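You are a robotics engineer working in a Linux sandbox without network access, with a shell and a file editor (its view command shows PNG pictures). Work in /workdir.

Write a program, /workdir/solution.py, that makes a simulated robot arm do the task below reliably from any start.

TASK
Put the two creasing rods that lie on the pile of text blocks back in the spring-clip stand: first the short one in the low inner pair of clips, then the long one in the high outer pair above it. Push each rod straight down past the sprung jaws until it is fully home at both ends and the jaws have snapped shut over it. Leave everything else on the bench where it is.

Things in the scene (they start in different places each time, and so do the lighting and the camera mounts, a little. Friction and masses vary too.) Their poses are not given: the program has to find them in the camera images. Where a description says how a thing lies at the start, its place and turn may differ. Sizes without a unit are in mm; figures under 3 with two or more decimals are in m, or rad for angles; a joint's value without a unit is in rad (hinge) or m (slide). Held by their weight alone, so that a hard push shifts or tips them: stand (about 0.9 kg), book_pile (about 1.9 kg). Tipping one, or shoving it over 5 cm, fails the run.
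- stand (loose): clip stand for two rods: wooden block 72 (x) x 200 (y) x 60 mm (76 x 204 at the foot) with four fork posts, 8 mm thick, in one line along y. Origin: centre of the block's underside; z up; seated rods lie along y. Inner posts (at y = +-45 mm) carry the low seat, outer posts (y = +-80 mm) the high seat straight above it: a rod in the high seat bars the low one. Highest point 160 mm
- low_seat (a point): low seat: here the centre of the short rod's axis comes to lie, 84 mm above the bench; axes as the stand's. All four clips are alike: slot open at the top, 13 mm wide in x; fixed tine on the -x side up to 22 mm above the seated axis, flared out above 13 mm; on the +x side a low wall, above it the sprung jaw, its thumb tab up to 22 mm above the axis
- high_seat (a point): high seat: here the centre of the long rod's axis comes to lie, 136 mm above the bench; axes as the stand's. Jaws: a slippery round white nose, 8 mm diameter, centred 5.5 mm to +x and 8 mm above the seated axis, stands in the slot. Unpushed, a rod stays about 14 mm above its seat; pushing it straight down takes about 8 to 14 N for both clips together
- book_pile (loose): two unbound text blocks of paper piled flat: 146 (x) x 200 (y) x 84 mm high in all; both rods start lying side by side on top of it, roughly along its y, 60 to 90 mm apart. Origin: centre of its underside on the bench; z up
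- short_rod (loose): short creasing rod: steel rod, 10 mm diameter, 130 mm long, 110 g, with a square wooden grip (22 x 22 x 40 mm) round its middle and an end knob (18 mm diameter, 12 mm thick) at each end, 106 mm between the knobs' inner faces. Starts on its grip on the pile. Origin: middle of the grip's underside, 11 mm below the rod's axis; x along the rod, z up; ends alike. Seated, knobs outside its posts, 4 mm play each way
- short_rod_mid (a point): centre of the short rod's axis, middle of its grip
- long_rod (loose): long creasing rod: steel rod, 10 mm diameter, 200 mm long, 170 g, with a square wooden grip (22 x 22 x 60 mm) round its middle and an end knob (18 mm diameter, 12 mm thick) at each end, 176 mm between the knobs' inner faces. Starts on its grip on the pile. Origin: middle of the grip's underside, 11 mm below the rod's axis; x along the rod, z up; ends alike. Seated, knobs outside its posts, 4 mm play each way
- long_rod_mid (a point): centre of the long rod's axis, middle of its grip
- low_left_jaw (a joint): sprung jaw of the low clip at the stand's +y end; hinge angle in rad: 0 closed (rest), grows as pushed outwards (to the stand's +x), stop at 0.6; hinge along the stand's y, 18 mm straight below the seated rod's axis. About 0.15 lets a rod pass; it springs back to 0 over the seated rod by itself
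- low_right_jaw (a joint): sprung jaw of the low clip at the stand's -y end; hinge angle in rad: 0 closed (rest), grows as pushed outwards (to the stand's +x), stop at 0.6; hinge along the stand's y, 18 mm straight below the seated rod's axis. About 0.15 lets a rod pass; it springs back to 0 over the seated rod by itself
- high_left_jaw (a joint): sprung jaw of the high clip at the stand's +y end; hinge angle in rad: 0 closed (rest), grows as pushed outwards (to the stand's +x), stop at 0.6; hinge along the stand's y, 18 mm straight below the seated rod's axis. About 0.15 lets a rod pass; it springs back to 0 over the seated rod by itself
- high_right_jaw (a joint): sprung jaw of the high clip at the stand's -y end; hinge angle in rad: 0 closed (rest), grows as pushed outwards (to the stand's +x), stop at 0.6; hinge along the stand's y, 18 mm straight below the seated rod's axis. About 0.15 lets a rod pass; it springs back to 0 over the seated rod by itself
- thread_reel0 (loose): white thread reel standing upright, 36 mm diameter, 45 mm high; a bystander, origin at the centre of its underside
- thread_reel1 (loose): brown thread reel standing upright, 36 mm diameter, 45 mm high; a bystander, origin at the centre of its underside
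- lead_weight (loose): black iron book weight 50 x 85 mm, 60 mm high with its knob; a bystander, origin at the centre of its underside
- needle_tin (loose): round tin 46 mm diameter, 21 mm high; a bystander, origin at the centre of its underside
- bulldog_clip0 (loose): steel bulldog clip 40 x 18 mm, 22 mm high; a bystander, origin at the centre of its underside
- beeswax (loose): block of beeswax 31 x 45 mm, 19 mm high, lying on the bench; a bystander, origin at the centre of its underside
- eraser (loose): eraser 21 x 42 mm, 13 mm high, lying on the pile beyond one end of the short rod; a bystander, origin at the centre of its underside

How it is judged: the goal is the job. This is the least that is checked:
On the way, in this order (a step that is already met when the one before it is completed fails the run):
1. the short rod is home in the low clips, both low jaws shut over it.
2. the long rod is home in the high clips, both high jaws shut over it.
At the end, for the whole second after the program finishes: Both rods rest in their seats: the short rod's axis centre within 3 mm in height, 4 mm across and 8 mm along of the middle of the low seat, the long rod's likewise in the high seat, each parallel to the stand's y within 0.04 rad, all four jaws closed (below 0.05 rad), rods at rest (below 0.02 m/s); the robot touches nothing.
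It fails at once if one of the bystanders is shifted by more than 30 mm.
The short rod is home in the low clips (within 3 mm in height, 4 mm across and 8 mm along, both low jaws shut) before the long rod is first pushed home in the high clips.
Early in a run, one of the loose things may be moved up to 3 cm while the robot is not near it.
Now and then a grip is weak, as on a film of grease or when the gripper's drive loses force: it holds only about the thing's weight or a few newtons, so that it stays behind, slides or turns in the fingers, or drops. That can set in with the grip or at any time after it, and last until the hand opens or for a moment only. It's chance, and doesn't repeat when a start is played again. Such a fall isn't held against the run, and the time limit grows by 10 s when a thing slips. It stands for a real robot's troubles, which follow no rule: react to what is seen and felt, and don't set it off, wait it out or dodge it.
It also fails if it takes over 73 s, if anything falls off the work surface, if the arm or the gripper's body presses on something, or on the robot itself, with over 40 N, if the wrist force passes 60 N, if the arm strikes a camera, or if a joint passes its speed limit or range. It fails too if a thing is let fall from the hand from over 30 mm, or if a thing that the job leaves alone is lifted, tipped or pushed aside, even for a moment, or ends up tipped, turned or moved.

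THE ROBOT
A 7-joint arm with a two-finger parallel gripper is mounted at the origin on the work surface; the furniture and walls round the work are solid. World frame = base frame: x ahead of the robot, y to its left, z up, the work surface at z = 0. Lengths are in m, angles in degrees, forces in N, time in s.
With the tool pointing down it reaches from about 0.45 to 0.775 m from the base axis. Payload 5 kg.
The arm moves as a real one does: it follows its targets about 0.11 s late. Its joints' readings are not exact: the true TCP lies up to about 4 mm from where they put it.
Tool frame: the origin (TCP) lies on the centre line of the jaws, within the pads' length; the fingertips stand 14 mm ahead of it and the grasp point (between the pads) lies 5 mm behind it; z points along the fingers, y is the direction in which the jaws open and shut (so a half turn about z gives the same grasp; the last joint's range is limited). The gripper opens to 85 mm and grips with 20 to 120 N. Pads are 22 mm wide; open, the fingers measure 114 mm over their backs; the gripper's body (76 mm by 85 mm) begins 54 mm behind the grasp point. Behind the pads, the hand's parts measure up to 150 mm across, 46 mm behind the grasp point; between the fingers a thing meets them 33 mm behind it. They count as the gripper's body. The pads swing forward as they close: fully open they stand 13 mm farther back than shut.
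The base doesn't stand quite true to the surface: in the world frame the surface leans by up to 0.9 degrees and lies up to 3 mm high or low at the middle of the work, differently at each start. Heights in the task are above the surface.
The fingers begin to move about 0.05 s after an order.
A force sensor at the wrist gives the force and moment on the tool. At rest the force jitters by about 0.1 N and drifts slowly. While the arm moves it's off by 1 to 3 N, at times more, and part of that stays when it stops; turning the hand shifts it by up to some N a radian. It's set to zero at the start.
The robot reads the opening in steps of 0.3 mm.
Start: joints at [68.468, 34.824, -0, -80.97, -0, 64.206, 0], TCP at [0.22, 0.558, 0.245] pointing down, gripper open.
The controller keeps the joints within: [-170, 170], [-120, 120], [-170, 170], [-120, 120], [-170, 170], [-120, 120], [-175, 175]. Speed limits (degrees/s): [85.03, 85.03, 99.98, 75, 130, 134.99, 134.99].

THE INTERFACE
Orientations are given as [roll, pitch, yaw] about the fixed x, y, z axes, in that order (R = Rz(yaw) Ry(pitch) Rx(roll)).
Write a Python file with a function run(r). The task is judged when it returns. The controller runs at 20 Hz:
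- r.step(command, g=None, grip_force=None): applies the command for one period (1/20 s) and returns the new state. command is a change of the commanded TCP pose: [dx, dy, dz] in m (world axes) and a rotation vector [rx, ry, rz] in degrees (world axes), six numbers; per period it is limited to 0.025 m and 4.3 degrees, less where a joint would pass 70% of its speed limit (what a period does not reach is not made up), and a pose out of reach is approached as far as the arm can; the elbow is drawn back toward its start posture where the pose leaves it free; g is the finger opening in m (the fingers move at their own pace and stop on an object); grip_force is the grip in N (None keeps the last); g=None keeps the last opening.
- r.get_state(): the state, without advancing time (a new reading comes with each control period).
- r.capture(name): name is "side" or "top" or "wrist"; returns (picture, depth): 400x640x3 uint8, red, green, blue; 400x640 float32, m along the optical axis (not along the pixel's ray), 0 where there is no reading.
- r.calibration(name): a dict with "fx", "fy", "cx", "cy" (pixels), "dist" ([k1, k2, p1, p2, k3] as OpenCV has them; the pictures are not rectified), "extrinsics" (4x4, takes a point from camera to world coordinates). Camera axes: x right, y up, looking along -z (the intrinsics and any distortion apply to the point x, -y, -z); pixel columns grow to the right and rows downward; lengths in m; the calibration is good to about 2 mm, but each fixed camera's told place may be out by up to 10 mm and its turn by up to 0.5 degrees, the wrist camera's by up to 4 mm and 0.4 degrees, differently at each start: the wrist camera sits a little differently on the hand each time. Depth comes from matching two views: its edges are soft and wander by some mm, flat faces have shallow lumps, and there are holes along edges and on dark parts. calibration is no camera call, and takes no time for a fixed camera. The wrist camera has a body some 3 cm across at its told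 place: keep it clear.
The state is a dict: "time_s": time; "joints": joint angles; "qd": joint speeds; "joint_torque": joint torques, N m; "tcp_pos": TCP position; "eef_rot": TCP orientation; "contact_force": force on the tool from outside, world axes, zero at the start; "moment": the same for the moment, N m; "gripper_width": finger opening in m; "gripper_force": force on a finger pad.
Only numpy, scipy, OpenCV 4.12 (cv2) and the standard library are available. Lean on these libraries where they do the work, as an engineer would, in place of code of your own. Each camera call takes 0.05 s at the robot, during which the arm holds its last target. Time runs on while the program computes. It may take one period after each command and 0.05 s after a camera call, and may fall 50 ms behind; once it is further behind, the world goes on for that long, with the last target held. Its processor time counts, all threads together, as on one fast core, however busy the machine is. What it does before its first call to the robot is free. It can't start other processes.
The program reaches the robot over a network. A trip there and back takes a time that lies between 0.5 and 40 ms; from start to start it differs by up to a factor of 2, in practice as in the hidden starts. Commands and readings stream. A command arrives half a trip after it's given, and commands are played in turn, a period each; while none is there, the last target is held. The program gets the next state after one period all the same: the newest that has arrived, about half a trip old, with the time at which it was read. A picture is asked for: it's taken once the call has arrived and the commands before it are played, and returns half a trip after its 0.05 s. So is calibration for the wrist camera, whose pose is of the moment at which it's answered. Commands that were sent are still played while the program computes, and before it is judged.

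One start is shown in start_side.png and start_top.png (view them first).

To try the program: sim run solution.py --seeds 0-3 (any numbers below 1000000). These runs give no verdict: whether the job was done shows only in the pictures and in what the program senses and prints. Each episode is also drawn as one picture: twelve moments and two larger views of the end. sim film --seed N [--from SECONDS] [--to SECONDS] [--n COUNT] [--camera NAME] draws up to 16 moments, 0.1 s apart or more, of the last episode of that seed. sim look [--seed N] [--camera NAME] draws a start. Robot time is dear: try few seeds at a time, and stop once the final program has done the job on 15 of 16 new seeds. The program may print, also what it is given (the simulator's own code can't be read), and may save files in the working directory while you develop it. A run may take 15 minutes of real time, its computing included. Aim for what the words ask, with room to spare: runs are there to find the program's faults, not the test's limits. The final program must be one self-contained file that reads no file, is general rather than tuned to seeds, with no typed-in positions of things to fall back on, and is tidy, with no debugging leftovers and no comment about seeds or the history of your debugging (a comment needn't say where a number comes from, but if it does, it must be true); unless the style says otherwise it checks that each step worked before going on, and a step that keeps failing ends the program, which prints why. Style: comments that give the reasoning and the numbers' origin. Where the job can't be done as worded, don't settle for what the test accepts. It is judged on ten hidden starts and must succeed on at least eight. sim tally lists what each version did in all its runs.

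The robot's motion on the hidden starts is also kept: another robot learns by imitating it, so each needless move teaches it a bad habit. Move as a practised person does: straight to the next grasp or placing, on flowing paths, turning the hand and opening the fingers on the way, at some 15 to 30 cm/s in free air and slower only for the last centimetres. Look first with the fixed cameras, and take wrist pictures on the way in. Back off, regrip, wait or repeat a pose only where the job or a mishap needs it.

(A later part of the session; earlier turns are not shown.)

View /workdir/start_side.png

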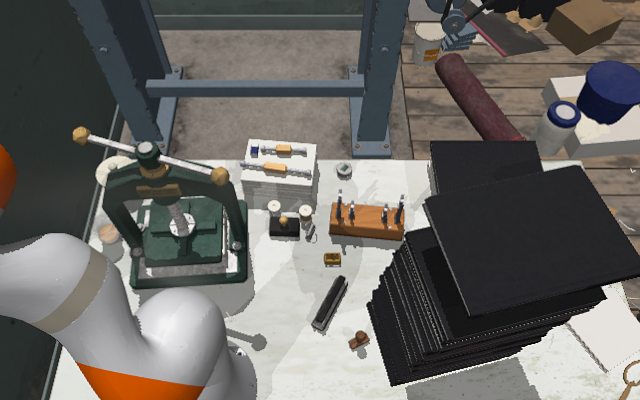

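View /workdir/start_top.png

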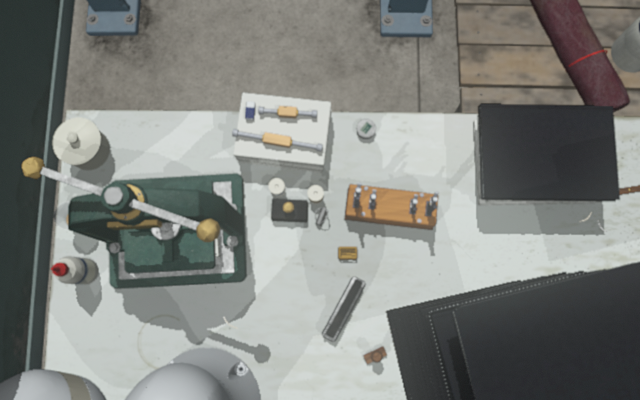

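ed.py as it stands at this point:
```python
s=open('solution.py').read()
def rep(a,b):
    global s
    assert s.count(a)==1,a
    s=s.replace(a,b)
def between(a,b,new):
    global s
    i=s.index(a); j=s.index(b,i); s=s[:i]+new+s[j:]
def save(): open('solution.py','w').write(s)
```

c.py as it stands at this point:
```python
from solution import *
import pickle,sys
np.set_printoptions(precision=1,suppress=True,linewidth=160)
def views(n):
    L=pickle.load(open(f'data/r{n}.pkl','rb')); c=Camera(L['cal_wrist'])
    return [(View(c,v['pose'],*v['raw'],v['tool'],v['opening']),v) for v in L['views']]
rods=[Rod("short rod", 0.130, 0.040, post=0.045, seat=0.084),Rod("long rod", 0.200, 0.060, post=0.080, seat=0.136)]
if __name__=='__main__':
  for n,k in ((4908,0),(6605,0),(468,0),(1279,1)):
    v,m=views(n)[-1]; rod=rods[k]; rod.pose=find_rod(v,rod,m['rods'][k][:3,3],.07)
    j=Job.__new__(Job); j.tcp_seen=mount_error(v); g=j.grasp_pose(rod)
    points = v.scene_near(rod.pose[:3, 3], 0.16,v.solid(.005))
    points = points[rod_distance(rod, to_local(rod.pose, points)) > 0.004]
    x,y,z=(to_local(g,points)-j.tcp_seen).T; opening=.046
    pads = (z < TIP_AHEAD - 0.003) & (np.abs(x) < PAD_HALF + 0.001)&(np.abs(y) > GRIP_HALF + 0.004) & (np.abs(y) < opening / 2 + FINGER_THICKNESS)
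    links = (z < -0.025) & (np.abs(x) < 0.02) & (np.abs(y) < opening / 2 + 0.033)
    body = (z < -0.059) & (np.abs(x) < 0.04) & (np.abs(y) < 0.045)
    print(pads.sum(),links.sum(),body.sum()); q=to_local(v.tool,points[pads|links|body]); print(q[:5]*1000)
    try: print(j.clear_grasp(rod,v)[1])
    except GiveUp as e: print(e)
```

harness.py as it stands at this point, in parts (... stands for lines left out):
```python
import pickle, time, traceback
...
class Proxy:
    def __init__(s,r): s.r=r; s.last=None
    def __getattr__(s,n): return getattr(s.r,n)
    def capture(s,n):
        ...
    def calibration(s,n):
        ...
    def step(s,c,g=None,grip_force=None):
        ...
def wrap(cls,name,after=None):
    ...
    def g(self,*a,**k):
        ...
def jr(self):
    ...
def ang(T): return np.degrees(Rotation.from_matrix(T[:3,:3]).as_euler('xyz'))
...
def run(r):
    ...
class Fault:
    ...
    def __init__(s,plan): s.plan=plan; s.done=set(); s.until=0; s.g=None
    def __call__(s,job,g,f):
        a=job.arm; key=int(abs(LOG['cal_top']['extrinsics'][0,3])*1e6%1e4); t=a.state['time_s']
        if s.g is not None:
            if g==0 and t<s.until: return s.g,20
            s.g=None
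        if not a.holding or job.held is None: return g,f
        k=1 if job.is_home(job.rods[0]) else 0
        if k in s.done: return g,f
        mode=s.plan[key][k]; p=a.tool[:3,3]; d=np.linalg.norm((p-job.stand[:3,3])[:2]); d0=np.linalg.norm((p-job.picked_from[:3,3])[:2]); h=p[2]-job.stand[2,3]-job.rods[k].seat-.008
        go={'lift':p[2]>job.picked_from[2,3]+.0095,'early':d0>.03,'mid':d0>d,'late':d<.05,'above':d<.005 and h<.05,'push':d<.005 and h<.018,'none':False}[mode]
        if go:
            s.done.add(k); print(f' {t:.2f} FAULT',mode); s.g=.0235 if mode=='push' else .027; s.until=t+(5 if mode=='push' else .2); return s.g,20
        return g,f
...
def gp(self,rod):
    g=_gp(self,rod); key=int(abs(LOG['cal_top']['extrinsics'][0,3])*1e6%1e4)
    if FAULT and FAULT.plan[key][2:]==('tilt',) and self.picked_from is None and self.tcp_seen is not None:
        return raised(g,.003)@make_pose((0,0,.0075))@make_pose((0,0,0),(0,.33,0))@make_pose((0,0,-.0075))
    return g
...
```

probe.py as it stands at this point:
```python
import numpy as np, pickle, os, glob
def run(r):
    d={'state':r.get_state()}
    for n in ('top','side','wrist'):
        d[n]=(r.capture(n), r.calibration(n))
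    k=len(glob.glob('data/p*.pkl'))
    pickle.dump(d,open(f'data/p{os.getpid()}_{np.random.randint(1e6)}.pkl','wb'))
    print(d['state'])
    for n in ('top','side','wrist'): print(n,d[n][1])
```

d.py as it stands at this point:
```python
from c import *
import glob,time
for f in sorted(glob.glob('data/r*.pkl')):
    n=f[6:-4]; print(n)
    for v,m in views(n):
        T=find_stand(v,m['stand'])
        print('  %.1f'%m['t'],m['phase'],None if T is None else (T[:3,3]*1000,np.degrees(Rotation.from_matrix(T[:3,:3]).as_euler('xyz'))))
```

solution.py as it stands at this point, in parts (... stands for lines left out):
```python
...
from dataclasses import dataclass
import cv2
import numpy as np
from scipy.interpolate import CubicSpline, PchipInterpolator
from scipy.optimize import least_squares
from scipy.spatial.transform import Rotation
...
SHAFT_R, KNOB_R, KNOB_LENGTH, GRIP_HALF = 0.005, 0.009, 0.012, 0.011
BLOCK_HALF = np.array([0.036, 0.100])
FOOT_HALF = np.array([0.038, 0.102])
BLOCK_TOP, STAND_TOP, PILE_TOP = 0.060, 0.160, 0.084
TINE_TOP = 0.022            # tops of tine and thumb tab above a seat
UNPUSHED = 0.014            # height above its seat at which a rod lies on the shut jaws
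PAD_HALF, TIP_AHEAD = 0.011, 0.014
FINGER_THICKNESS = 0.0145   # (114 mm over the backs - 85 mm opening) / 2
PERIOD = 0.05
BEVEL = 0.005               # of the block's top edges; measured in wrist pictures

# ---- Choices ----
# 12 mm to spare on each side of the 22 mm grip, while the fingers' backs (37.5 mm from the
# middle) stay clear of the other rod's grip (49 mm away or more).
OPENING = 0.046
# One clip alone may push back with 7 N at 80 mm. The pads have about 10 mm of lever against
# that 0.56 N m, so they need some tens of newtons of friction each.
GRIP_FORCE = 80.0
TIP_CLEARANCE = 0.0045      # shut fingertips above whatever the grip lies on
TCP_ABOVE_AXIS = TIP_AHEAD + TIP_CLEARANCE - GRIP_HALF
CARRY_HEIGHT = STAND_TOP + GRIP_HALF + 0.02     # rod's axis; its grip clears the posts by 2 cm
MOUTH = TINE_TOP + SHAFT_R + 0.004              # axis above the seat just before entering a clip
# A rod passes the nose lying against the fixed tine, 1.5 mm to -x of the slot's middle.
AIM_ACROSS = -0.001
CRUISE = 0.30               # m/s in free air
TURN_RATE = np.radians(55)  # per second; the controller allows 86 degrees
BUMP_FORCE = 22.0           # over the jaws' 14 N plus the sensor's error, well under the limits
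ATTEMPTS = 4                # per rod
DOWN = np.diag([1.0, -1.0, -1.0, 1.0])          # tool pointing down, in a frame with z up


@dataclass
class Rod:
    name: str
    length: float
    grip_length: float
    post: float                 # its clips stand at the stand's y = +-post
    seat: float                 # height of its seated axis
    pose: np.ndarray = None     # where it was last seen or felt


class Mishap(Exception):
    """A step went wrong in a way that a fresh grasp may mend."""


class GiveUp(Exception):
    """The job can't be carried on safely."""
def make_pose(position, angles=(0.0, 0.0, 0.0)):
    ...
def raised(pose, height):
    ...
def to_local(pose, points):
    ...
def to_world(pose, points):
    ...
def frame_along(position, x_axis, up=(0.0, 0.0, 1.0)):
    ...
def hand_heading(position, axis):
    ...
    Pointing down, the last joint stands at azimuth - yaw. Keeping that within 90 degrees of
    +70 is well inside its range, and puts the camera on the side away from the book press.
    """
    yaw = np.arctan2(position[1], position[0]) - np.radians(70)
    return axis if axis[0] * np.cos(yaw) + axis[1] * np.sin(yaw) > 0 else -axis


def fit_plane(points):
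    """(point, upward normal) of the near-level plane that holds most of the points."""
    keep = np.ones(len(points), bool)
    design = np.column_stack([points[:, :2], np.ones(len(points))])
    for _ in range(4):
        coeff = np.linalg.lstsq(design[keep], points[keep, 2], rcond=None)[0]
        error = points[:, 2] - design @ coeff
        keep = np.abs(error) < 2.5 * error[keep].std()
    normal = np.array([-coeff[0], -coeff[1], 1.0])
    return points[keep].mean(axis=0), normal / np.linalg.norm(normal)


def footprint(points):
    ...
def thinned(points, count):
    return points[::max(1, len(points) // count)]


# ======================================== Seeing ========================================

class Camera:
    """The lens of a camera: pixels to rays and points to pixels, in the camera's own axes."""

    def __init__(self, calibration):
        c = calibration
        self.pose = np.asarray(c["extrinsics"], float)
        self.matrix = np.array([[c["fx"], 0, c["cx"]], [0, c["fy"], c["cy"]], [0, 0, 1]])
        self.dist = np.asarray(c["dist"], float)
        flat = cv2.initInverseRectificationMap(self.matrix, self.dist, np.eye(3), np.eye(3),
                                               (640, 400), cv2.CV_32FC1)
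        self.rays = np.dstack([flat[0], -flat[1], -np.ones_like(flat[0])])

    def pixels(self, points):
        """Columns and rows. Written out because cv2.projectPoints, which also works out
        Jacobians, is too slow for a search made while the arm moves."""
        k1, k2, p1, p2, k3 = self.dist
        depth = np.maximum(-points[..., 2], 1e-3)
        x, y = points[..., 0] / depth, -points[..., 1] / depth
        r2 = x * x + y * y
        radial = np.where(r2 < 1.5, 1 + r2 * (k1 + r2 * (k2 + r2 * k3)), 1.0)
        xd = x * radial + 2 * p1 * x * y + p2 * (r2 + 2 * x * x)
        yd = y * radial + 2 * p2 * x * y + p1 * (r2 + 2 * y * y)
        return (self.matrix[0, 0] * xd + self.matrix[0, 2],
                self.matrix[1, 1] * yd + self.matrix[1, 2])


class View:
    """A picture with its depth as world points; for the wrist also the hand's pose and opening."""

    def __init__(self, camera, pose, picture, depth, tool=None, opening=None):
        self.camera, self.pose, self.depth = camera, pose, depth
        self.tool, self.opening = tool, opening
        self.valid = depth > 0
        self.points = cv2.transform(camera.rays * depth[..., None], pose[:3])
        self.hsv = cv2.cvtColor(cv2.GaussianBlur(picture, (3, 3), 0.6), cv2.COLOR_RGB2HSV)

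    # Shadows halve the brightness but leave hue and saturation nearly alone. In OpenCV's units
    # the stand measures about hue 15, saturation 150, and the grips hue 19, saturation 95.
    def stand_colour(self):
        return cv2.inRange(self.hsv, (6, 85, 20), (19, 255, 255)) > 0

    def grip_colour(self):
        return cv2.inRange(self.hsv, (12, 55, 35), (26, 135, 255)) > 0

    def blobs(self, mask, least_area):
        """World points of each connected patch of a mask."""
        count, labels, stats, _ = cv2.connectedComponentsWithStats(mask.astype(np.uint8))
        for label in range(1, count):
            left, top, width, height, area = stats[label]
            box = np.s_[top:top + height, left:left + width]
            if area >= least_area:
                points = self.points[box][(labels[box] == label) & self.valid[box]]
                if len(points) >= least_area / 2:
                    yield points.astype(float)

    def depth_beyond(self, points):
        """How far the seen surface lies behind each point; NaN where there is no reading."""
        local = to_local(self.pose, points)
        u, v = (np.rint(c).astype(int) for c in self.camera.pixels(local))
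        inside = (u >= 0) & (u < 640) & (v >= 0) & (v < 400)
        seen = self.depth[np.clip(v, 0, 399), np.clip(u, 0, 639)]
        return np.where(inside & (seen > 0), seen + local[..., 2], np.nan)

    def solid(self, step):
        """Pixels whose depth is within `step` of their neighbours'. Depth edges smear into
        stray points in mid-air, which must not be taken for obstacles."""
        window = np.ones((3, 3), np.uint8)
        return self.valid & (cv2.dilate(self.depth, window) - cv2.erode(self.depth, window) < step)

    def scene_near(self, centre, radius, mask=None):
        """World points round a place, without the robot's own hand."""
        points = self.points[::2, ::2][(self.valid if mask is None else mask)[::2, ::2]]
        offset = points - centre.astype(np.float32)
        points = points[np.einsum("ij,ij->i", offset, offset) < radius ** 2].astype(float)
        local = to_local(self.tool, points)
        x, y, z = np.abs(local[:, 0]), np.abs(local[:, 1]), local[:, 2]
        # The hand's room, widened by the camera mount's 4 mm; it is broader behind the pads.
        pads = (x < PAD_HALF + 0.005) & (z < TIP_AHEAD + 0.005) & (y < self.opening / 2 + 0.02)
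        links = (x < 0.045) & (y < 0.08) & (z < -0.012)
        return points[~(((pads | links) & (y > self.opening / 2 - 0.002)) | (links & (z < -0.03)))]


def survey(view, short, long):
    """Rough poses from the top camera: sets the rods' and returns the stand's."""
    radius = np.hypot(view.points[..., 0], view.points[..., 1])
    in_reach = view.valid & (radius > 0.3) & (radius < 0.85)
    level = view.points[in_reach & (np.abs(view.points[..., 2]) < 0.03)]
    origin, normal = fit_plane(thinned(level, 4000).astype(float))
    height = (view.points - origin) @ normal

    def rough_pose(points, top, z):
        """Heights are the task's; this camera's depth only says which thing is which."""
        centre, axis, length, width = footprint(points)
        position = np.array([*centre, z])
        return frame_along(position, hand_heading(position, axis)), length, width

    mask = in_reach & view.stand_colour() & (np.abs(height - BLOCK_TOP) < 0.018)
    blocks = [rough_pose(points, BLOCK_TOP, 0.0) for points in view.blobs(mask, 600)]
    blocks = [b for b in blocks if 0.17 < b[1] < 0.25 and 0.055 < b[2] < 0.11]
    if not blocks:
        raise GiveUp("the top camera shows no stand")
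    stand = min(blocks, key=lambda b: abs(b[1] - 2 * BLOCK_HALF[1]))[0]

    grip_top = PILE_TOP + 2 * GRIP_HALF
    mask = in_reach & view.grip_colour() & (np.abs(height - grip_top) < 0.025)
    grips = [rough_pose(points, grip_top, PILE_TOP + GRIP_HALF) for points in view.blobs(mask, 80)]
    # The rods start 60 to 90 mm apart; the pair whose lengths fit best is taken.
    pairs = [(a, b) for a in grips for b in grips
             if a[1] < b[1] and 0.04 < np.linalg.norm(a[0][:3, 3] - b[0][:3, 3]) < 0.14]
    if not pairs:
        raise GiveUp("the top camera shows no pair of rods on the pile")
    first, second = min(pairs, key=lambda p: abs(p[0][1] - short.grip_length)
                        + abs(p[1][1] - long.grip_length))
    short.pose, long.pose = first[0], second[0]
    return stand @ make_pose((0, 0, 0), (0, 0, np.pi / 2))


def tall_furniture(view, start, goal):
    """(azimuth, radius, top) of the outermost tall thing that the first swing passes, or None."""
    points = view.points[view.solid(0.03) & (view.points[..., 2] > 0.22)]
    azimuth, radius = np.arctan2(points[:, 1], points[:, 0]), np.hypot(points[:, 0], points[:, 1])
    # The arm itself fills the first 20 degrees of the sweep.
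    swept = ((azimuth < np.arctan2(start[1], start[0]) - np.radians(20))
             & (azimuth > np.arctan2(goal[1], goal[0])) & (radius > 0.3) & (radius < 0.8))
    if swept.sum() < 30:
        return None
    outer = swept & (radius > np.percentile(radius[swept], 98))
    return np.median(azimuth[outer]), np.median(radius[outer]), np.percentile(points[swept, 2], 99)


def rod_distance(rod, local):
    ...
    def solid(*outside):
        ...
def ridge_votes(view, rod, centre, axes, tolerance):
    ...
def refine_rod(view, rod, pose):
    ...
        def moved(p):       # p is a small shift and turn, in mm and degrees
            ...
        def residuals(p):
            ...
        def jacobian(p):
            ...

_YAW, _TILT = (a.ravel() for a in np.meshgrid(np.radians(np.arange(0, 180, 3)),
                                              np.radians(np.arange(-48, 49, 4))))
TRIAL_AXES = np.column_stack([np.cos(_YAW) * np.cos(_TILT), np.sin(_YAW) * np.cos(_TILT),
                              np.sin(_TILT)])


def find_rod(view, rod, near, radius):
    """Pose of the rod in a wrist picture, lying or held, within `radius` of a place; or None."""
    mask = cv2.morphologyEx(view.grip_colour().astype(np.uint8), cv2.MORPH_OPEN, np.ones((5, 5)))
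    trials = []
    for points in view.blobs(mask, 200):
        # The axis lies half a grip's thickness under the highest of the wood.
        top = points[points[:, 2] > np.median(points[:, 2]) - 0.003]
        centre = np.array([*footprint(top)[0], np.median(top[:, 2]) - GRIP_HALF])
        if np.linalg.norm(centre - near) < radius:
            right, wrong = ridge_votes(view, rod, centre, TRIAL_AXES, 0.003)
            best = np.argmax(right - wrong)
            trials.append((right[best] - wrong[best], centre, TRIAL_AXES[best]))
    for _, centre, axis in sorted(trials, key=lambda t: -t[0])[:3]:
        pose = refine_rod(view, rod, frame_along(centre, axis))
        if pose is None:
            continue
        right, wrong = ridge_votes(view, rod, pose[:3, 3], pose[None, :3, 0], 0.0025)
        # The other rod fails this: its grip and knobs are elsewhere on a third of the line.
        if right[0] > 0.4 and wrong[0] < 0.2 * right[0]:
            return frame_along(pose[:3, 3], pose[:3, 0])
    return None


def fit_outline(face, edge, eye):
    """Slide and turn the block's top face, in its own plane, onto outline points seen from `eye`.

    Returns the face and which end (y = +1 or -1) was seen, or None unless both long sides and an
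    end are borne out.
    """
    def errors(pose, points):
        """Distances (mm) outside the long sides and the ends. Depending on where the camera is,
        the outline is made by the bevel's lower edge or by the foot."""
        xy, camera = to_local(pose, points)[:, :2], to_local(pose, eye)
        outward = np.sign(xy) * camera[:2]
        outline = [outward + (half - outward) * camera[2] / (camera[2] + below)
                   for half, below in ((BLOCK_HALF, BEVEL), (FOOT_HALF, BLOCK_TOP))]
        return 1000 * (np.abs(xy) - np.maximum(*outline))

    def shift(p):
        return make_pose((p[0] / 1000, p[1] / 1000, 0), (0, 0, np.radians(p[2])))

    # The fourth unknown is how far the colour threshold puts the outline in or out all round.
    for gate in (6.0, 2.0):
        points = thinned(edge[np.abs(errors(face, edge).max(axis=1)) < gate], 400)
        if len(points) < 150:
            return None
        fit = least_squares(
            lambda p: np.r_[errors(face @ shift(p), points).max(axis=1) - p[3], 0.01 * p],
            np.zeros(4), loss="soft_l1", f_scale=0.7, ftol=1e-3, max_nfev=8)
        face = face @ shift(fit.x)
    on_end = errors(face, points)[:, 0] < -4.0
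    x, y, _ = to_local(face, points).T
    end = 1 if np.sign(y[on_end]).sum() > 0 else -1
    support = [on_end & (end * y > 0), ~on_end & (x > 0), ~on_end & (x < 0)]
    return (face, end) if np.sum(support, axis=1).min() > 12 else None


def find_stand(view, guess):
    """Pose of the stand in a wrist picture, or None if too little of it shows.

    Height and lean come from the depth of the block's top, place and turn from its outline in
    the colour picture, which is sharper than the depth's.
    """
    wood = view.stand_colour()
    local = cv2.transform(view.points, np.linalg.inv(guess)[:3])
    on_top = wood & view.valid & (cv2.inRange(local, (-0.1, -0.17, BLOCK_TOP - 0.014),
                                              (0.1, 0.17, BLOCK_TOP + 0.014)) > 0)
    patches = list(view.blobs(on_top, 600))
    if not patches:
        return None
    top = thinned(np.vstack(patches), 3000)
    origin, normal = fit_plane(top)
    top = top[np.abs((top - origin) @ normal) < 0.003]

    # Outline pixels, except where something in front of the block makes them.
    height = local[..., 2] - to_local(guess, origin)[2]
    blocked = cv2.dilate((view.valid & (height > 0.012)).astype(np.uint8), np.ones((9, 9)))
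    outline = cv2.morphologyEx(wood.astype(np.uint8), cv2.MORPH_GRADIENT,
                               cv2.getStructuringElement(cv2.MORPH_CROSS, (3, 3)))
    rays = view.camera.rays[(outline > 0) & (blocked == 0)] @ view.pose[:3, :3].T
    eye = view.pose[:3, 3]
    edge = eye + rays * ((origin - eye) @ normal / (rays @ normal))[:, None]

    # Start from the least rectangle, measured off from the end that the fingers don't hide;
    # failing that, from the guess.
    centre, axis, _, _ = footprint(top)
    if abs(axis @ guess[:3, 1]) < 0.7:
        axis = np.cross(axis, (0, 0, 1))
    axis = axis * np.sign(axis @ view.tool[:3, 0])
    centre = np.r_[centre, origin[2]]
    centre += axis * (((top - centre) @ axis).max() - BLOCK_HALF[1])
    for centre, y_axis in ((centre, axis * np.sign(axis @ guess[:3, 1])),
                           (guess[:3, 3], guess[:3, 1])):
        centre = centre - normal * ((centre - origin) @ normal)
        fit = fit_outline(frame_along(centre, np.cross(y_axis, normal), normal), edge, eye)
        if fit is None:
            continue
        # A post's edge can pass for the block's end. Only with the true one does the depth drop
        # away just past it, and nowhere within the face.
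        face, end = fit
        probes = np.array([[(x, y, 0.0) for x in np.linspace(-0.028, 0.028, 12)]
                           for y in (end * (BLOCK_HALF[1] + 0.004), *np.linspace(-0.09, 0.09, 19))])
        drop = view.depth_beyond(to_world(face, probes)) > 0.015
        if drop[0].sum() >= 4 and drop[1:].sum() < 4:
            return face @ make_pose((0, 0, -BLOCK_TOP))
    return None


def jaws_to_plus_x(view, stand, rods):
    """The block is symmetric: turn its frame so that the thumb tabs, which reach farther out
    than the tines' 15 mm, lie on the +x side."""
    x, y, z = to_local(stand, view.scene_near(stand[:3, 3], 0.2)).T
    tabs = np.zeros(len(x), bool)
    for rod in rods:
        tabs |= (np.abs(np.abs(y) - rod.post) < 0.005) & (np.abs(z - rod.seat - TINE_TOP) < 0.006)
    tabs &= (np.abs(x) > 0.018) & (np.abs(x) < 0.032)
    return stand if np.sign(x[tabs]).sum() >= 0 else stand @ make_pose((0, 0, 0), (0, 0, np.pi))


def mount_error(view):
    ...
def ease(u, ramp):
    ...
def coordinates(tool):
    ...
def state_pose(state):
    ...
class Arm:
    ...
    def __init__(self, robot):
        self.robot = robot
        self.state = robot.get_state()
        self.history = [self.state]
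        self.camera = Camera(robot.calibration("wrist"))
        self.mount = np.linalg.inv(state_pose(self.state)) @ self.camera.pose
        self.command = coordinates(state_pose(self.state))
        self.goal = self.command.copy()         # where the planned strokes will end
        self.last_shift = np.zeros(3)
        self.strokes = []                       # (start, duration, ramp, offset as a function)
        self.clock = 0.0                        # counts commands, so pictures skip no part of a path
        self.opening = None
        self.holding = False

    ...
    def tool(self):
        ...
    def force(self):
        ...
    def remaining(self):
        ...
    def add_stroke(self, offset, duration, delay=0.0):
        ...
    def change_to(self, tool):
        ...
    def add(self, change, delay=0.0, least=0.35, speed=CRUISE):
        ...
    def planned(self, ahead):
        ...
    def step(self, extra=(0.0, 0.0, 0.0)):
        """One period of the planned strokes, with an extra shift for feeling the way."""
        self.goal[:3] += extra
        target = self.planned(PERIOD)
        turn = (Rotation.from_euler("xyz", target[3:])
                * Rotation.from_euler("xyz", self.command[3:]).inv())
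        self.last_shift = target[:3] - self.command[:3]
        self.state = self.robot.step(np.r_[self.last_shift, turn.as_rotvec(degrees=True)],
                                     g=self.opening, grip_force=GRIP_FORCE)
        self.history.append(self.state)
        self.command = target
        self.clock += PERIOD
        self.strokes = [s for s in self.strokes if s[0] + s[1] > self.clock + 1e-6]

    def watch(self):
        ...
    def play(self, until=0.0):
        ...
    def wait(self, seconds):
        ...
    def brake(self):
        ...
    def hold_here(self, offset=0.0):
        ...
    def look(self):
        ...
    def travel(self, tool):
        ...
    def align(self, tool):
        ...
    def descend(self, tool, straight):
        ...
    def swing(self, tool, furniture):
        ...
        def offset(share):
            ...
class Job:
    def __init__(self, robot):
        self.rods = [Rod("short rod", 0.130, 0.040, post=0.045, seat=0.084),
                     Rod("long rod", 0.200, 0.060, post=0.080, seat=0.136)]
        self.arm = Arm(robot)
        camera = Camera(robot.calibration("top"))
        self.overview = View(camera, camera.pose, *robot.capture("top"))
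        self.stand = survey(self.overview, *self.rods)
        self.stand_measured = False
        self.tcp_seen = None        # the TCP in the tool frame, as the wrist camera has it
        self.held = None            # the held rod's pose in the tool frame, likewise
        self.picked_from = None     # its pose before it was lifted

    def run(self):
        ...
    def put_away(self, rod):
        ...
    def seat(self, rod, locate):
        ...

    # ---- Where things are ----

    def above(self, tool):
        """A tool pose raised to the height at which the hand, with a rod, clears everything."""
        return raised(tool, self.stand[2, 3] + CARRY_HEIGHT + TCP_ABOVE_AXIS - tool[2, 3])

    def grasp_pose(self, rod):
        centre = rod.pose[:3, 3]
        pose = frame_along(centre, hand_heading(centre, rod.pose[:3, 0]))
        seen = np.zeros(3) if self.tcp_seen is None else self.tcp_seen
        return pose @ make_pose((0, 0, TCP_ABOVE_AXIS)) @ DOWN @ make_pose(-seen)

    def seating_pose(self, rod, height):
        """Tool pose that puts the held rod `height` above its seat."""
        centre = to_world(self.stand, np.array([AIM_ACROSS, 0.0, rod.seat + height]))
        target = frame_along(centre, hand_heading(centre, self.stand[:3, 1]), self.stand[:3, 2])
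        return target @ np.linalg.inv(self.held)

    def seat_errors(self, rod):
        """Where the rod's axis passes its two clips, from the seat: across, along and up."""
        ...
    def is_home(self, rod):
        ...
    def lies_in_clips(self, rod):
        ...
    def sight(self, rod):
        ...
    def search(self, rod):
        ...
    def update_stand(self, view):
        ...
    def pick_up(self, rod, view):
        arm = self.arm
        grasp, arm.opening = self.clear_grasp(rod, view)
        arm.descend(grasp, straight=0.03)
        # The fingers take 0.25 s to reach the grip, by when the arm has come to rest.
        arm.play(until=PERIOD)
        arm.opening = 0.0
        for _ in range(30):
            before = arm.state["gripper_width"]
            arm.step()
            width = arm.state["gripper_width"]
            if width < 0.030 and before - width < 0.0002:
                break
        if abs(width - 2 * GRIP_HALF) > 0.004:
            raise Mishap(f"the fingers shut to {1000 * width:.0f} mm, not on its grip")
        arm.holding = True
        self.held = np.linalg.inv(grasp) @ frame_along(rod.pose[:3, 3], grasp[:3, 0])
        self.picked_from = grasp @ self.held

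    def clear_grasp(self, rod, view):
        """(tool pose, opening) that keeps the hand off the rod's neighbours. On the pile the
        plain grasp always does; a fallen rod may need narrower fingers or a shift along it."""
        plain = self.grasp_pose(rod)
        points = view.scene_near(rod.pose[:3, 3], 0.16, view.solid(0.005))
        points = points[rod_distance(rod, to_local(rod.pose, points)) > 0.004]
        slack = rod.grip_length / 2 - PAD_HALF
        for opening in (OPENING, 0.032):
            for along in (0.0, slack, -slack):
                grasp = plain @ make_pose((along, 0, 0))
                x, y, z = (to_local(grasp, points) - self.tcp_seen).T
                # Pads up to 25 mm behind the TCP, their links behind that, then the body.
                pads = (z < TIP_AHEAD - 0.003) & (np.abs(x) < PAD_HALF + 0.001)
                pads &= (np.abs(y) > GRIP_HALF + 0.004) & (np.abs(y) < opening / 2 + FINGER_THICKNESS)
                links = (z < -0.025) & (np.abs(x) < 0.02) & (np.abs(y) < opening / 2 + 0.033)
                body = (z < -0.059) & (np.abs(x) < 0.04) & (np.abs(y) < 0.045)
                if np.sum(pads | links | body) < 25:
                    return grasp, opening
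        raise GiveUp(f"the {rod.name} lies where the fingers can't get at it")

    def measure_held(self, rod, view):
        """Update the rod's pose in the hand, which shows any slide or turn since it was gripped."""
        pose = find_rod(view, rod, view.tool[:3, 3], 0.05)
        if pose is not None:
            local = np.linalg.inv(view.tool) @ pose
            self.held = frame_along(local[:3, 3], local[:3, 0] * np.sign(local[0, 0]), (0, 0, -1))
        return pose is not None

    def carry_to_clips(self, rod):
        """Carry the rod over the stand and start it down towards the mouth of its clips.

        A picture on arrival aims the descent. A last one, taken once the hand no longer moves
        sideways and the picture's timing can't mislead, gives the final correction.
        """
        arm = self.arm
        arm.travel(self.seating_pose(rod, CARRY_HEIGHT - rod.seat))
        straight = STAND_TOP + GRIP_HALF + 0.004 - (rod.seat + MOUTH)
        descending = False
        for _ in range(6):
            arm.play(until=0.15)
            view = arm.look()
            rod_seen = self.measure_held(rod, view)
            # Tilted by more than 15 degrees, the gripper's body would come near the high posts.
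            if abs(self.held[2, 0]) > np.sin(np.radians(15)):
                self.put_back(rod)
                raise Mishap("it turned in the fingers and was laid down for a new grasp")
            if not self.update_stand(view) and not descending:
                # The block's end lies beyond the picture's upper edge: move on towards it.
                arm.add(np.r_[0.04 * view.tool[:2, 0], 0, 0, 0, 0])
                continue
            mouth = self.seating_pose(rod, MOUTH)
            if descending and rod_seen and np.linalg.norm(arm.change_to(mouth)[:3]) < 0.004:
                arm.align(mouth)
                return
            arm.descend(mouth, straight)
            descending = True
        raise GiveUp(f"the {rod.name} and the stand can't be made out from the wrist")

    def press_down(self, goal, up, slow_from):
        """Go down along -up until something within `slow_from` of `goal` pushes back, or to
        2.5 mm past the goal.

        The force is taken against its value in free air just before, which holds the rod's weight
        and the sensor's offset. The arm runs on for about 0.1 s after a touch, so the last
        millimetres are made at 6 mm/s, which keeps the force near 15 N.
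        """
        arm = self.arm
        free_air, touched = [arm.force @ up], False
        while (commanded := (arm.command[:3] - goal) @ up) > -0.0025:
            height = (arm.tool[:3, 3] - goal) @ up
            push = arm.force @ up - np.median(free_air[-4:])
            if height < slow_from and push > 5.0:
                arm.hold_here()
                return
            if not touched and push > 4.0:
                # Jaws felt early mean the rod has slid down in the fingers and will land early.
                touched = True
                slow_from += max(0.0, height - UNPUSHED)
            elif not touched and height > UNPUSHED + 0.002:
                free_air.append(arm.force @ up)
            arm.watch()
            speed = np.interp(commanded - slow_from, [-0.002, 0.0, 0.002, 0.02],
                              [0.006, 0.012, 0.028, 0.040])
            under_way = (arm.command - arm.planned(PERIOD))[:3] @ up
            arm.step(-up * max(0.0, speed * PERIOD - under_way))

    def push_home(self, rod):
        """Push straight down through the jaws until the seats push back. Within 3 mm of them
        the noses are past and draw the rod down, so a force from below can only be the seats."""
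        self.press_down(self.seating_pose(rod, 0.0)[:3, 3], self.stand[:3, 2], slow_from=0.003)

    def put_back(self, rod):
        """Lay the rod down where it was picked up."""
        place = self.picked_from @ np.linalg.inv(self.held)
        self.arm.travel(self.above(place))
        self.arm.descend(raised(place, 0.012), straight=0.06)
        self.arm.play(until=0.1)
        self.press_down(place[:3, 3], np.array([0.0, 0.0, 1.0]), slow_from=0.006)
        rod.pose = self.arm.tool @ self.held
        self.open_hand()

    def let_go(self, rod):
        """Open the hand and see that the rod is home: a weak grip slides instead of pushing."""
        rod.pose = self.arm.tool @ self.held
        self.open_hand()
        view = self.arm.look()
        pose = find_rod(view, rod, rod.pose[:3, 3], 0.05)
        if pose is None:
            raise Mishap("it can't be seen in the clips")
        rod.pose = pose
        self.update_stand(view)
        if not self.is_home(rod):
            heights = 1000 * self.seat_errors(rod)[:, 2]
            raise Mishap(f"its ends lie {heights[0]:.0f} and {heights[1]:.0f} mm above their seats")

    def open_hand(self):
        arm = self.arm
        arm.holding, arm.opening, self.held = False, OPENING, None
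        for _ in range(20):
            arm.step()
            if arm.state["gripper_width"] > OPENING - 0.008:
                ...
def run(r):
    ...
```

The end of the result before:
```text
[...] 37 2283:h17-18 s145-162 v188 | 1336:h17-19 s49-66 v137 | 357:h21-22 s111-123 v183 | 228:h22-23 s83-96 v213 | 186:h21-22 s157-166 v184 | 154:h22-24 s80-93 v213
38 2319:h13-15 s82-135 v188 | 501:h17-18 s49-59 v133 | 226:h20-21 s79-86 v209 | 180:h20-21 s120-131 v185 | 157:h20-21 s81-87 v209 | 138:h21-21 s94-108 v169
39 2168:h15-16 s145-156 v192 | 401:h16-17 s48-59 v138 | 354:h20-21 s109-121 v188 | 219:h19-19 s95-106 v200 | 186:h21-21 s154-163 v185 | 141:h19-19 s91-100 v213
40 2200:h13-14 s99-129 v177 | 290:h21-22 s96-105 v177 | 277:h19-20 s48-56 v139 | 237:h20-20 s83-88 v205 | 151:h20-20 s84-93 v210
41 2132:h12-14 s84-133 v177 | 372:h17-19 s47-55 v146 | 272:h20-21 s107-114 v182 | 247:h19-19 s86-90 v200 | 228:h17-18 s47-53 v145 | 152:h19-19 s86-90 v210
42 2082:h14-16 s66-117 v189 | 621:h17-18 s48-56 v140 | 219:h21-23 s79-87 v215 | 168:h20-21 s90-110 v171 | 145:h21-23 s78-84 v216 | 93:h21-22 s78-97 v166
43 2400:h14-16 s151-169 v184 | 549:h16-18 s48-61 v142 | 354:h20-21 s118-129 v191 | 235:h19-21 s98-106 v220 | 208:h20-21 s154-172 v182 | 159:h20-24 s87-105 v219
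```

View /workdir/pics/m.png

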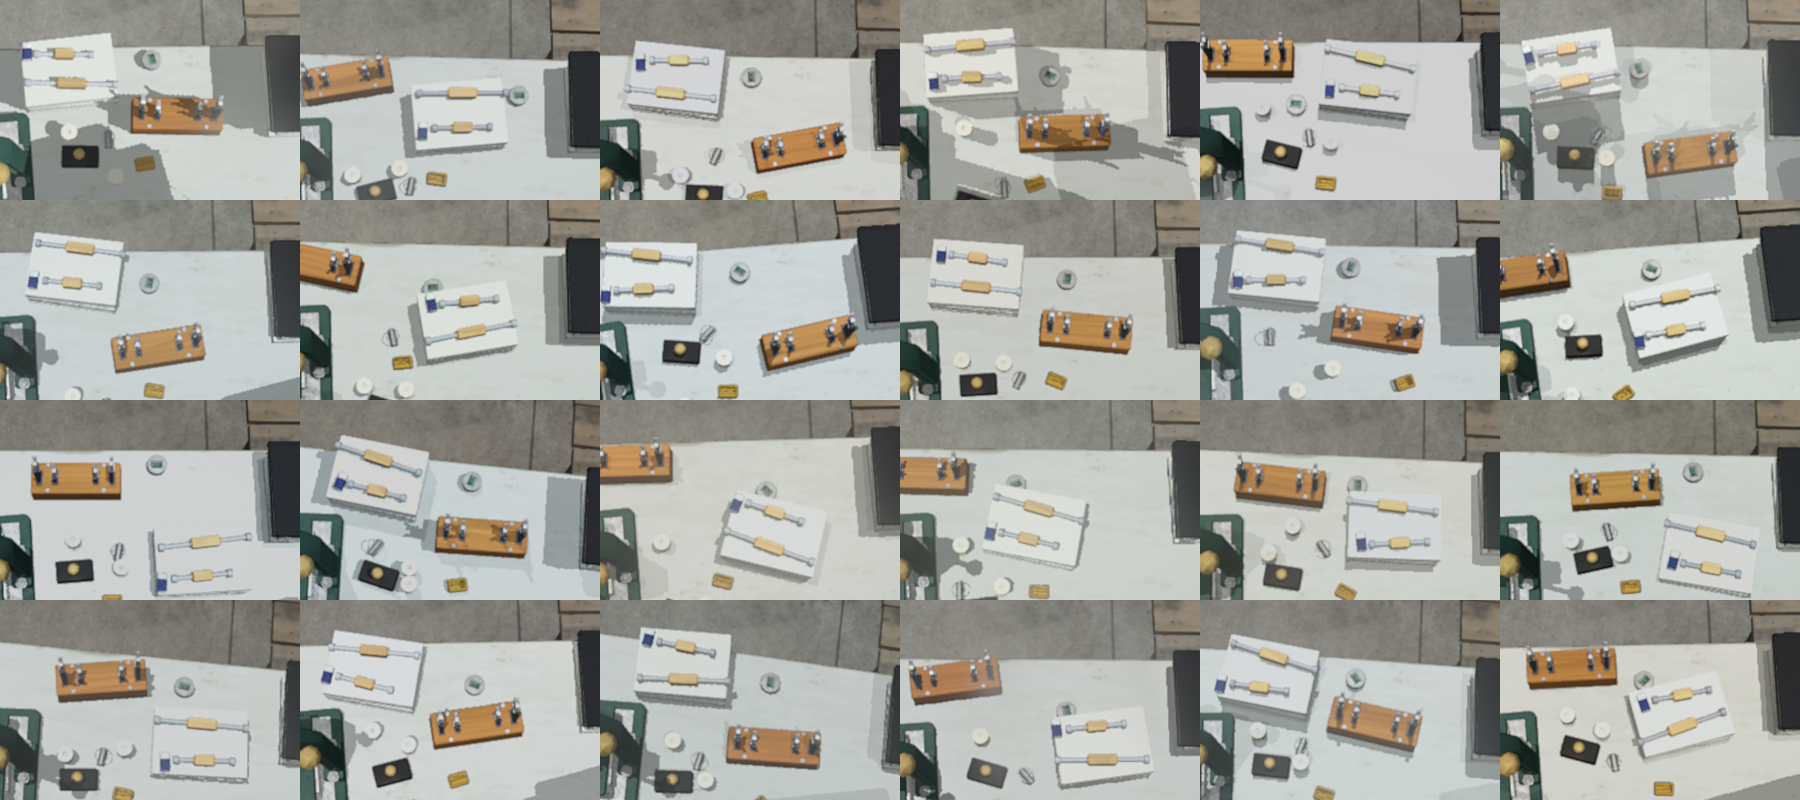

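```bash
cd /workdir; python3 - <<'E'
from ed import *
between("    # Shadows halve the brightness","    def blobs(",'''        # Shadows change the brightness but hardly the hue or saturation. In OpenCV's units the
        # stand and the grips measure hue 12 to 29 and saturation 60 to 170, the bench under 40.
        # Their ranges overlap, so it is height and shape that tell one from the other.
        self.wood = cv2.inRange(self.hsv, (5, 50, 20), (33, 255, 255)) > 0

''')
rep("cv2.COLOR_RGB2HSV)\n\n","cv2.COLOR_RGB2HSV)\n")
between("    def solid(self, step):","    def scene_near",'''    def smooth(self, step):
        """Pixels round which the depth, holes aside, varies by less than `step`. The others are
        edges, which part one thing from the next and smear into stray points in mid-air."""
        window = np.ones((3, 3), np.uint8)
        nearest = cv2.erode(np.where(self.valid, self.depth, np.float32(9.0)), window)
        return cv2.dilate(self.depth, window) - nearest < step

''')
rep("    def scene_near(self, centre, radius, mask=None):","    def scene_near(self, centre, radius, mask=True):")
rep("(self.valid if mask is None else mask)[::2, ::2]","(self.valid & mask)[::2, ::2]")
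rep("view.solid(0.03) &","view.valid & view.smooth(0.03) &")
rep("view.solid(0.005)","view.smooth(0.005)")
between("    def rough_pose(points, top, z):","    # The rods start 60",'''    def rough_pose(points, z):
        """Pose, length and width. The height is the task's, as this depth is a centimetre out."""
        centre, axis, length, width = footprint(points)
        position = np.r_[centre, z]
        return frame_along(position, hand_heading(position, axis)), length, width

    mask = in_reach & view.wood & (np.abs(height - BLOCK_TOP) < 0.018)
    blocks = [rough_pose(points, 0.0) for points in view.blobs(mask, 600)]
    blocks = [b for b in blocks if 0.17 < b[1] < 0.25 and 0.055 < b[2] < 0.11]
    if not blocks:
        raise GiveUp("the top camera shows no stand")
    stand = min(blocks, key=lambda b: abs(b[1] - 2 * BLOCK_HALF[1]))[0]
    stand = stand @ make_pose((0, 0, 0), (0, 0, np.pi / 2))

    # The posts blur into the wood round them and raise it to a grip's height: leave the stand out.
    mask = in_reach & view.wood & (np.abs(height - PILE_TOP - 2 * GRIP_HALF) < 0.025)
    grips = [rough_pose(points, PILE_TOP + GRIP_HALF) for points in view.blobs(mask, 80)]
    grips = [g for g in grips if np.any(np.abs(to_local(stand, g[0][:3, 3])[:2]) > FOOT_HALF + 0.01)]
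''')
rep("    return stand @ make_pose((0, 0, 0), (0, 0, np.pi / 2))\n\n\ndef tall","    return stand\n\n\ndef tall")
between("def find_rod(view","def fit_outline",'''def grip_candidates(view):
    """World points of each patch of wood that could be a grip."""
    mask = (view.wood & view.smooth(0.005)).astype(np.uint8)
    for points in view.blobs(cv2.morphologyEx(mask, cv2.MORPH_OPEN, np.ones((5, 5))), 150):
        if footprint(thinned(points, 500))[2] > 0.075:
            # Longer than a grip, so the stand's block; a fallen rod's grip may rise from it.
            points = points[points[:, 2] > np.median(points[:, 2]) + 0.012]
        if len(points) > 100:
            yield thinned(points, 1000)


def find_rod(view, rod, near, radius):
    """Pose of the rod in a wrist picture, lying or held, within `radius` of a place; or None."""
    def under_top(points):          # the better guess for a rod that lies level
        top = points[points[:, 2] > np.median(points[:, 2]) - 0.003]
        return np.r_[footprint(top)[0], np.median(top[:, 2]) - GRIP_HALF]

    def behind_middle(points):      # and for one that slopes, or is seen from the side
        sight = points.mean(axis=0) - view.pose[:3, 3]
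        return points.mean(axis=0) + 0.9 * GRIP_HALF * sight / np.linalg.norm(sight)

    grips = [p for p in grip_candidates(view) if np.linalg.norm(p.mean(axis=0) - near) < radius]
    for guess_centre in (under_top, behind_middle):
        trials = []
        for centre in map(guess_centre, grips):
            right, wrong = ridge_votes(view, rod, centre, TRIAL_AXES, 0.003)
            best = np.argmax(right - wrong)
            trials.append((right[best] - wrong[best], centre, TRIAL_AXES[best]))
        for _, centre, axis in sorted(trials, key=lambda t: -t[0])[:2]:
            pose = refine_rod(view, rod, frame_along(centre, axis))
            if pose is None:
                continue
            right, wrong = ridge_votes(view, rod, pose[:3, 3], pose[None, :3, 0], 0.0025)
            # The other rod fails this: its grip and knobs are elsewhere on a third of the line.
            if right[0] > 0.4 and wrong[0] < 0.2 * right[0]:
                return frame_along(pose[:3, 3], pose[:3, 0])
    return None


''')
between("    wood = view.stand_colour()","    top = thinned(np.vstack(patches)",'''    local = cv2.transform(view.points, np.linalg.inv(guess)[:3])
    on_top = view.wood & view.valid & (cv2.inRange(local, (-0.1, -0.17, BLOCK_TOP - 0.014),
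                                                   (0.1, 0.17, BLOCK_TOP + 0.014)) > 0)
    # The book weight's brass knob has this colour and height too, but is small.
    patches = [p for p in view.blobs(on_top, 600) if footprint(thinned(p, 500))[2] > 0.04]
    if not patches:
        return None
''')
rep('''    outline = cv2.morphologyEx(wood.astype(np.uint8), cv2.MORPH_GRADIENT,
                               cv2.getStructuringElement(cv2.MORPH_CROSS, (3, 3)))''',
'''    saturation = view.hsv[..., 1]
    wood = view.wood & (saturation > 0.55 * np.median(saturation[on_top]))
    outline = cv2.morphologyEx(wood.astype(np.uint8), cv2.MORPH_GRADIENT,
                               cv2.getStructuringElement(cv2.MORPH_CROSS, (3, 3)))''')
rep("    # Outline pixels, except where something in front of the block makes them.","    # Outline pixels, where the wood's colour is half gone, unless something in front makes them.")
# tilt limits
rep("ATTEMPTS = 4 ","""# Tilting the hand by 10 degrees swings the wrist by 5 cm, and the book press is not much farther.
MOST_TILT = np.radians(10)
ATTEMPTS = 4 """)
between("    def grasp_pose(self, rod):","    def seating_pose",'''    def grasp_pose(self, rod):
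        centre = rod.pose[:3, 3]
        axis = hand_heading(centre, rod.pose[:3, 0]).copy()
        slope = np.tan(MOST_TILT) * np.linalg.norm(axis[:2])
        axis[2] = np.clip(axis[2], -slope, slope)
        seen = np.zeros(3) if self.tcp_seen is None else self.tcp_seen
        return frame_along(centre, axis) @ make_pose((0, 0, TCP_ABOVE_AXIS)) @ DOWN @ make_pose(-seen)

''')
rep('''        self.held = np.linalg.inv(grasp) @ frame_along(rod.pose[:3, 3], grasp[:3, 0])
        self.picked_from = grasp @ self.held
''','''        self.held = in_hand(grasp, rod.pose)
''')
rep('''            local = np.linalg.inv(view.tool) @ pose
            self.held = frame_along(local[:3, 3], local[:3, 0] * np.sign(local[0, 0]), (0, 0, -1))
''','''            self.held = in_hand(view.tool, pose)
''')
rep("def fit_plane(",'''def in_hand(tool, rod_pose):
    """A rod's pose in the tool frame, with its x towards the camera and its z up the fingers."""
    local = np.linalg.inv(tool) @ rod_pose
    return frame_along(local[:3, 3], local[:3, 0] * np.sign(local[0, 0]), (0, 0, -1))


def fit_plane(''')
rep("        self.picked_from = None     # its pose before it was lifted\n","")
rep("    pose: np.ndarray = None     # where it was last seen or felt\n","    pose: np.ndarray = None     # where it was last seen or felt\n    start: np.ndarray = None    # tool pose of its first grasp, on the pile\n")
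rep("        arm.descend(grasp, straight=0.03)\n","        if rod.start is None:\n            rod.start = grasp\n        arm.descend(grasp, straight=0.03)\n")
between("        arm.travel(self.seating_pose(rod, CARRY_HEIGHT","        straight = STAND_TOP",'''        self.insist_on_level(rod)
        arm.travel(self.seating_pose(rod, CARRY_HEIGHT - rod.seat))
''')
between("            # Tilted by more than 15","            if not self.update_stand(view) and","            self.insist_on_level(rod)\n")
between("    def put_back(self, rod):","    def let_go",'''    def insist_on_level(self, rod):
        """A rod that slopes too much in the hand goes back to its place on the pile for a new
        grasp. The hand stays upright, and the pile turns the rod level in a light grip."""
        arm = self.arm
        slope = abs(self.held[2, 0])
        if slope < np.sin(MOST_TILT):
            return
        place = rod.start @ make_pose(self.tcp_seen + (0, 0, TCP_ABOVE_AXIS) - self.held[:3, 3])
        sag = slope * rod.length / 2
        arm.brake()
        arm.travel(raised(self.above(place), sag))
        arm.descend(raised(place, sag + 0.005), straight=0.06)
        arm.play()
        arm.grip_force = LIGHT_GRIP
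        arm.add(np.array([0, 0, -sag - 0.004, 0, 0, 0]), speed=0.025)
        arm.play()
        arm.wait(0.1)
        rod.pose = arm.tool @ self.held
        self.open_hand()
        raise Mishap("it turned in the fingers and was laid down for a new grasp")

''')
rep("GRIP_FORCE = 80.0","FIRM_GRIP = 80.0\nLIGHT_GRIP = 20.0           # the gripper's least")
rep("grip_force=GRIP_FORCE","grip_force=self.grip_force")
rep("        self.opening = None\n","        self.opening, self.grip_force = None, FIRM_GRIP\n")
rep("        arm.opening = 0.0\n","        arm.opening, arm.grip_force = 0.0, FIRM_GRIP\n")
between("    def press_down(self","    def insist_on_level",'''    def push_home(self, rod):
        """Push straight down through the jaws until the seats push back, or 2.5 mm past them.

        Within 3 mm of the seats the noses are past and draw the rod down, so a force from below
        can only be the seats. It is taken against its value in free air just before, which holds
        the rod's weight and the sensor's offset. The arm runs on for about 0.1 s after a touch,
        so the last millimetres are made at 6 mm/s, which keeps the force near 15 N.
        """
        arm = self.arm
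        home, up = self.seating_pose(rod, 0.0)[:3, 3], self.stand[:3, 2]
        free_air, touched, past_noses = [arm.force @ up], False, 0.003
        while (commanded := (arm.command[:3] - home) @ up) > -0.0025:
            height = (arm.tool[:3, 3] - home) @ up
            push = arm.force @ up - np.median(free_air[-4:])
            if height < past_noses and push > 5.0:
                arm.hold_here()
                return
            if not touched and push > 4.0:
                # Jaws felt early mean the rod has slid down in the fingers and will land early.
                touched = True
                past_noses += max(0.0, height - UNPUSHED)
            elif not touched and height > UNPUSHED + 0.002:
                free_air.append(arm.force @ up)
            arm.watch()
            speed = np.interp(commanded - past_noses, [-0.002, 0.0, 0.002, 0.02],
                              [0.006, 0.012, 0.028, 0.040])
            under_way = (arm.command - arm.planned(PERIOD))[:3] @ up
            arm.step(-up * max(0.0, speed * PERIOD - under_way))

''')
save()
h=open('harness.py').read()
h=h.replace("job.picked_from[","job.rods[k].pose[").replace("self.picked_from is None and","rod.start is None and rod is self.rods[0] and")
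h=h.replace("    if FAULT and FAULT.plan[key][2:]","    if 0 and FAULT and FAULT.plan[key][2:]")
h+='''
_pu=Job.pick_up
def pu(self,rod,view):
    key=int(abs(LOG['cal_top']['extrinsics'][0,3])*1e6%1e4)
    if FAULT and FAULT.plan[key][2:]==('tilt',) and rod.start is None and rod is self.rods[1]:
        g=self.grasp_pose(rod); rod.start=g
        self.clear_grasp=lambda r,v:(raised(g,.002)@make_pose((0,0,.0075))@make_pose((0,0,0),(0,-.28,0))@make_pose((0,0,-.0075)),OPENING)
        _pu(self,rod,view); del self.clear_grasp; self.held=in_hand(g,rod.pose); return
    _pu(self,rod,view)
Job.pick_up=pu
'''
open('harness.py','w').write(h)
E
cat > d.py <<'E'
from c import *
import glob,time,sys
def fmt(T): return None if T is None else ' '.join('%.1f'%x for x in (*T[:3,3]*1000,*np.degrees(Rotation.from_matrix(T[:3,:3]).as_euler('xyz'))[1:]))
for f in sorted(glob.glob('data/p*.pkl')):
    d=pickle.load(open(f,'rb')); c=Camera(d['top'][1]); v=View(c,c.pose,*d['top'][0]); s=survey(v,*rods); print(fmt(s),'|',fmt(rods[0].pose),'|',fmt(rods[1].pose))
for f in sorted(glob.glob('data/r*.pkl')):
    n=f[6:-4]; print(n)
    for v,m in views(n):
        print('  %.1f'%m['t'],m['phase'][:6],fmt(find_stand(v,m['stand'])),'| S',fmt(find_rod(v,rods[0],v.tool[:3,3],.45)),'| L',fmt(find_rod(v,rods[1],v.tool[:3,3],.45)))
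E
python3 d.py
```

```text
421.3 -310.3 0.0 0.0 -4.2 | 636.6 -148.7 95.0 0.0 -84.9 | 568.3 -147.8 95.0 0.0 -86.2
595.2 -166.2 0.0 0.0 -9.0 | 486.2 -391.3 95.0 0.0 -102.8 | 412.9 -381.0 95.0 0.0 -98.5
545.1 -388.5 0.0 0.0 8.6 | 553.2 -154.0 95.0 0.0 -88.4 | 638.2 -138.1 95.0 0.0 -93.8
591.2 -178.1 0.0 0.0 -10.2 | 449.5 -324.6 95.0 0.0 -60.9 | 382.9 -367.3 95.0 0.0 -61.4
1279
  3.4 sight None | S 619.1 -155.1 100.8 -0.2 96.7 | L 543.5 -174.6 101.1 -0.3 103.5
  6.2 carry_ 480.9 -420.1 6.2 0.4 -10.7 | S 467.7 -405.6 187.4 -0.0 80.2 | L None
  7.0 search 481.0 -419.3 6.3 0.5 -10.5 | S 417.9 -412.1 17.5 -0.1 87.6 | L None
  7.3 sight 481.5 -419.2 6.0 0.4 -10.6 | S 418.5 -412.2 17.3 0.1 87.4 | L None
468
  3.4 sight None | S 568.1 -153.7 95.5 -0.4 85.7 | L 646.0 -155.8 95.6 -0.7 79.4
  6.3 search None | S None | L None
  6.7 search None | S None | L None
  7.5 search None | S 405.7 -247.4 9.0 0.2 170.5 | L 644.8 -156.2 94.3 -0.7 79.4
  8.6 search 405.2 -366.0 -2.9 0.3 -10.1 | S None | L None
4908
  4.1 sight None | S 448.2 -317.9 96.2 0.1 118.0 | L 382.7 -361.0 94.8 0.1 118.9
  6.3 search None | S 453.3 -316.0 96.0 0.4 117.6 | L 382.1 -361.4 94.4 0.2 118.6
  9.0 carry_ 612.6 -179.9 4.6 -1.0 -9.3 | S 579.8 -188.8 191.5 -0.4 83.6 | L None
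  9.6 update 613.4 -179.9 5.0 -1.1 -9.4 | S 609.1 -179.8 130.9 -0.1 81.0 | L None
  11.4 let_go 613.6 -179.8 4.4 -1.1 -9.1 | S 610.3 -180.1 88.2 -0.4 81.0 | L None
  12.9 sight None | S None | L 382.3 -360.6 94.6 0.1 118.8
  15.8 carry_ 613.2 -180.2 4.5 -1.1 -9.2 | S None | L 601.2 -187.2 195.8 -0.4 82.3
  16.1 update 614.3 -180.0 4.8 -1.1 -9.4 | S None | L 609.2 -180.6 188.7 -0.3 80.8
  17.4 let_go 614.1 -179.7 4.4 -1.2 -9.2 | S None | L 608.9 -179.8 153.4 -0.5 81.0
  17.5 search 613.7 -179.6 4.4 -1.2 -9.1 | S None | L 609.0 -180.0 153.4 -0.4 80.7
  19.6 let_go 615.4 -179.6 4.4 -1.1 -9.3 | S None | L 610.9 -179.5 140.1 -0.4 80.8
6605
  3.5 sight None | S 574.4 -174.8 95.0 -0.1 108.0 | L 643.9 -146.4 94.7 0.0 95.0
  6.2 carry_ 509.1 -387.1 1.2 0.2 -0.0 | S 494.3 -390.7 190.9 0.1 89.8 | L None
  6.8 update 509.1 -388.1 0.7 0.3 -0.3 | S 508.5 -386.9 130.4 0.2 90.1 | L None
  7.6 let_go 508.3 -387.6 1.4 0.3 0.1 | S 507.8 -387.1 94.1 0.3 89.7 | L None
  7.8 search 508.9 -387.7 1.4 0.3 -0.1 | S 507.6 -387.0 94.2 0.3 90.0 | L None
  9.7 let_go 509.2 -388.1 1.5 0.3 -0.1 | S 508.5 -387.5 85.4 0.1 89.8 | L None
  11.2 sight 509.5 -390.6 2.7 0.8 0.3 | S None | L 643.0 -148.2 94.1 0.2 94.6
  14.2 search 509.7 -388.5 1.0 0.4 0.0 | S 508.9 -388.1 84.9 0.4 89.7 | L 560.7 -230.1 95.1 0.1 90.0
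  14.5 sight 509.2 -388.7 0.8 0.5 0.3 | S 508.8 -388.6 84.8 0.4 89.6 | L 560.5 -230.8 95.0 0.1 90.1
  17.1 carry_ 509.0 -387.6 1.0 0.3 -0.1 | S None | L 512.7 -376.5 192.5 0.0 90.2
  17.4 update 509.7 -388.3 1.3 0.1 -0.2 | S None | L 509.5 -387.1 185.2 0.3 89.8
  19.1 let_go 509.0 -387.6 1.2 0.3 0.1 | S None | L 508.8 -387.8 137.2 0.1 90.0
7414
  3.4 sight None | S 545.3 -154.5 97.9 -0.5 93.2 | L 629.0 -139.5 98.2 -0.4 85.0
  6.0 carry_ 551.6 -377.6 0.7 -0.2 9.5 | S 543.4 -364.4 190.3 -0.0 99.2 | L None
  6.6 update 551.8 -377.4 0.6 -0.1 9.3 | S 550.4 -378.9 138.2 -0.3 99.6 | L None
  8.6 let_go 553.2 -376.8 0.7 -0.0 9.0 | S 551.8 -378.0 84.6 -0.6 98.8 | L None
  10.1 sight 554.6 -376.5 3.6 0.3 9.6 | S None | L 629.7 -139.0 97.9 -0.5 84.9
  12.8 carry_ 552.3 -378.8 0.8 0.0 9.2 | S None | L 557.8 -363.1 191.5 -0.5 97.9
  14.8 let_go 552.4 -376.5 0.7 -0.2 9.4 | S None | L 551.9 -380.0 136.3 -0.4 99.1
```

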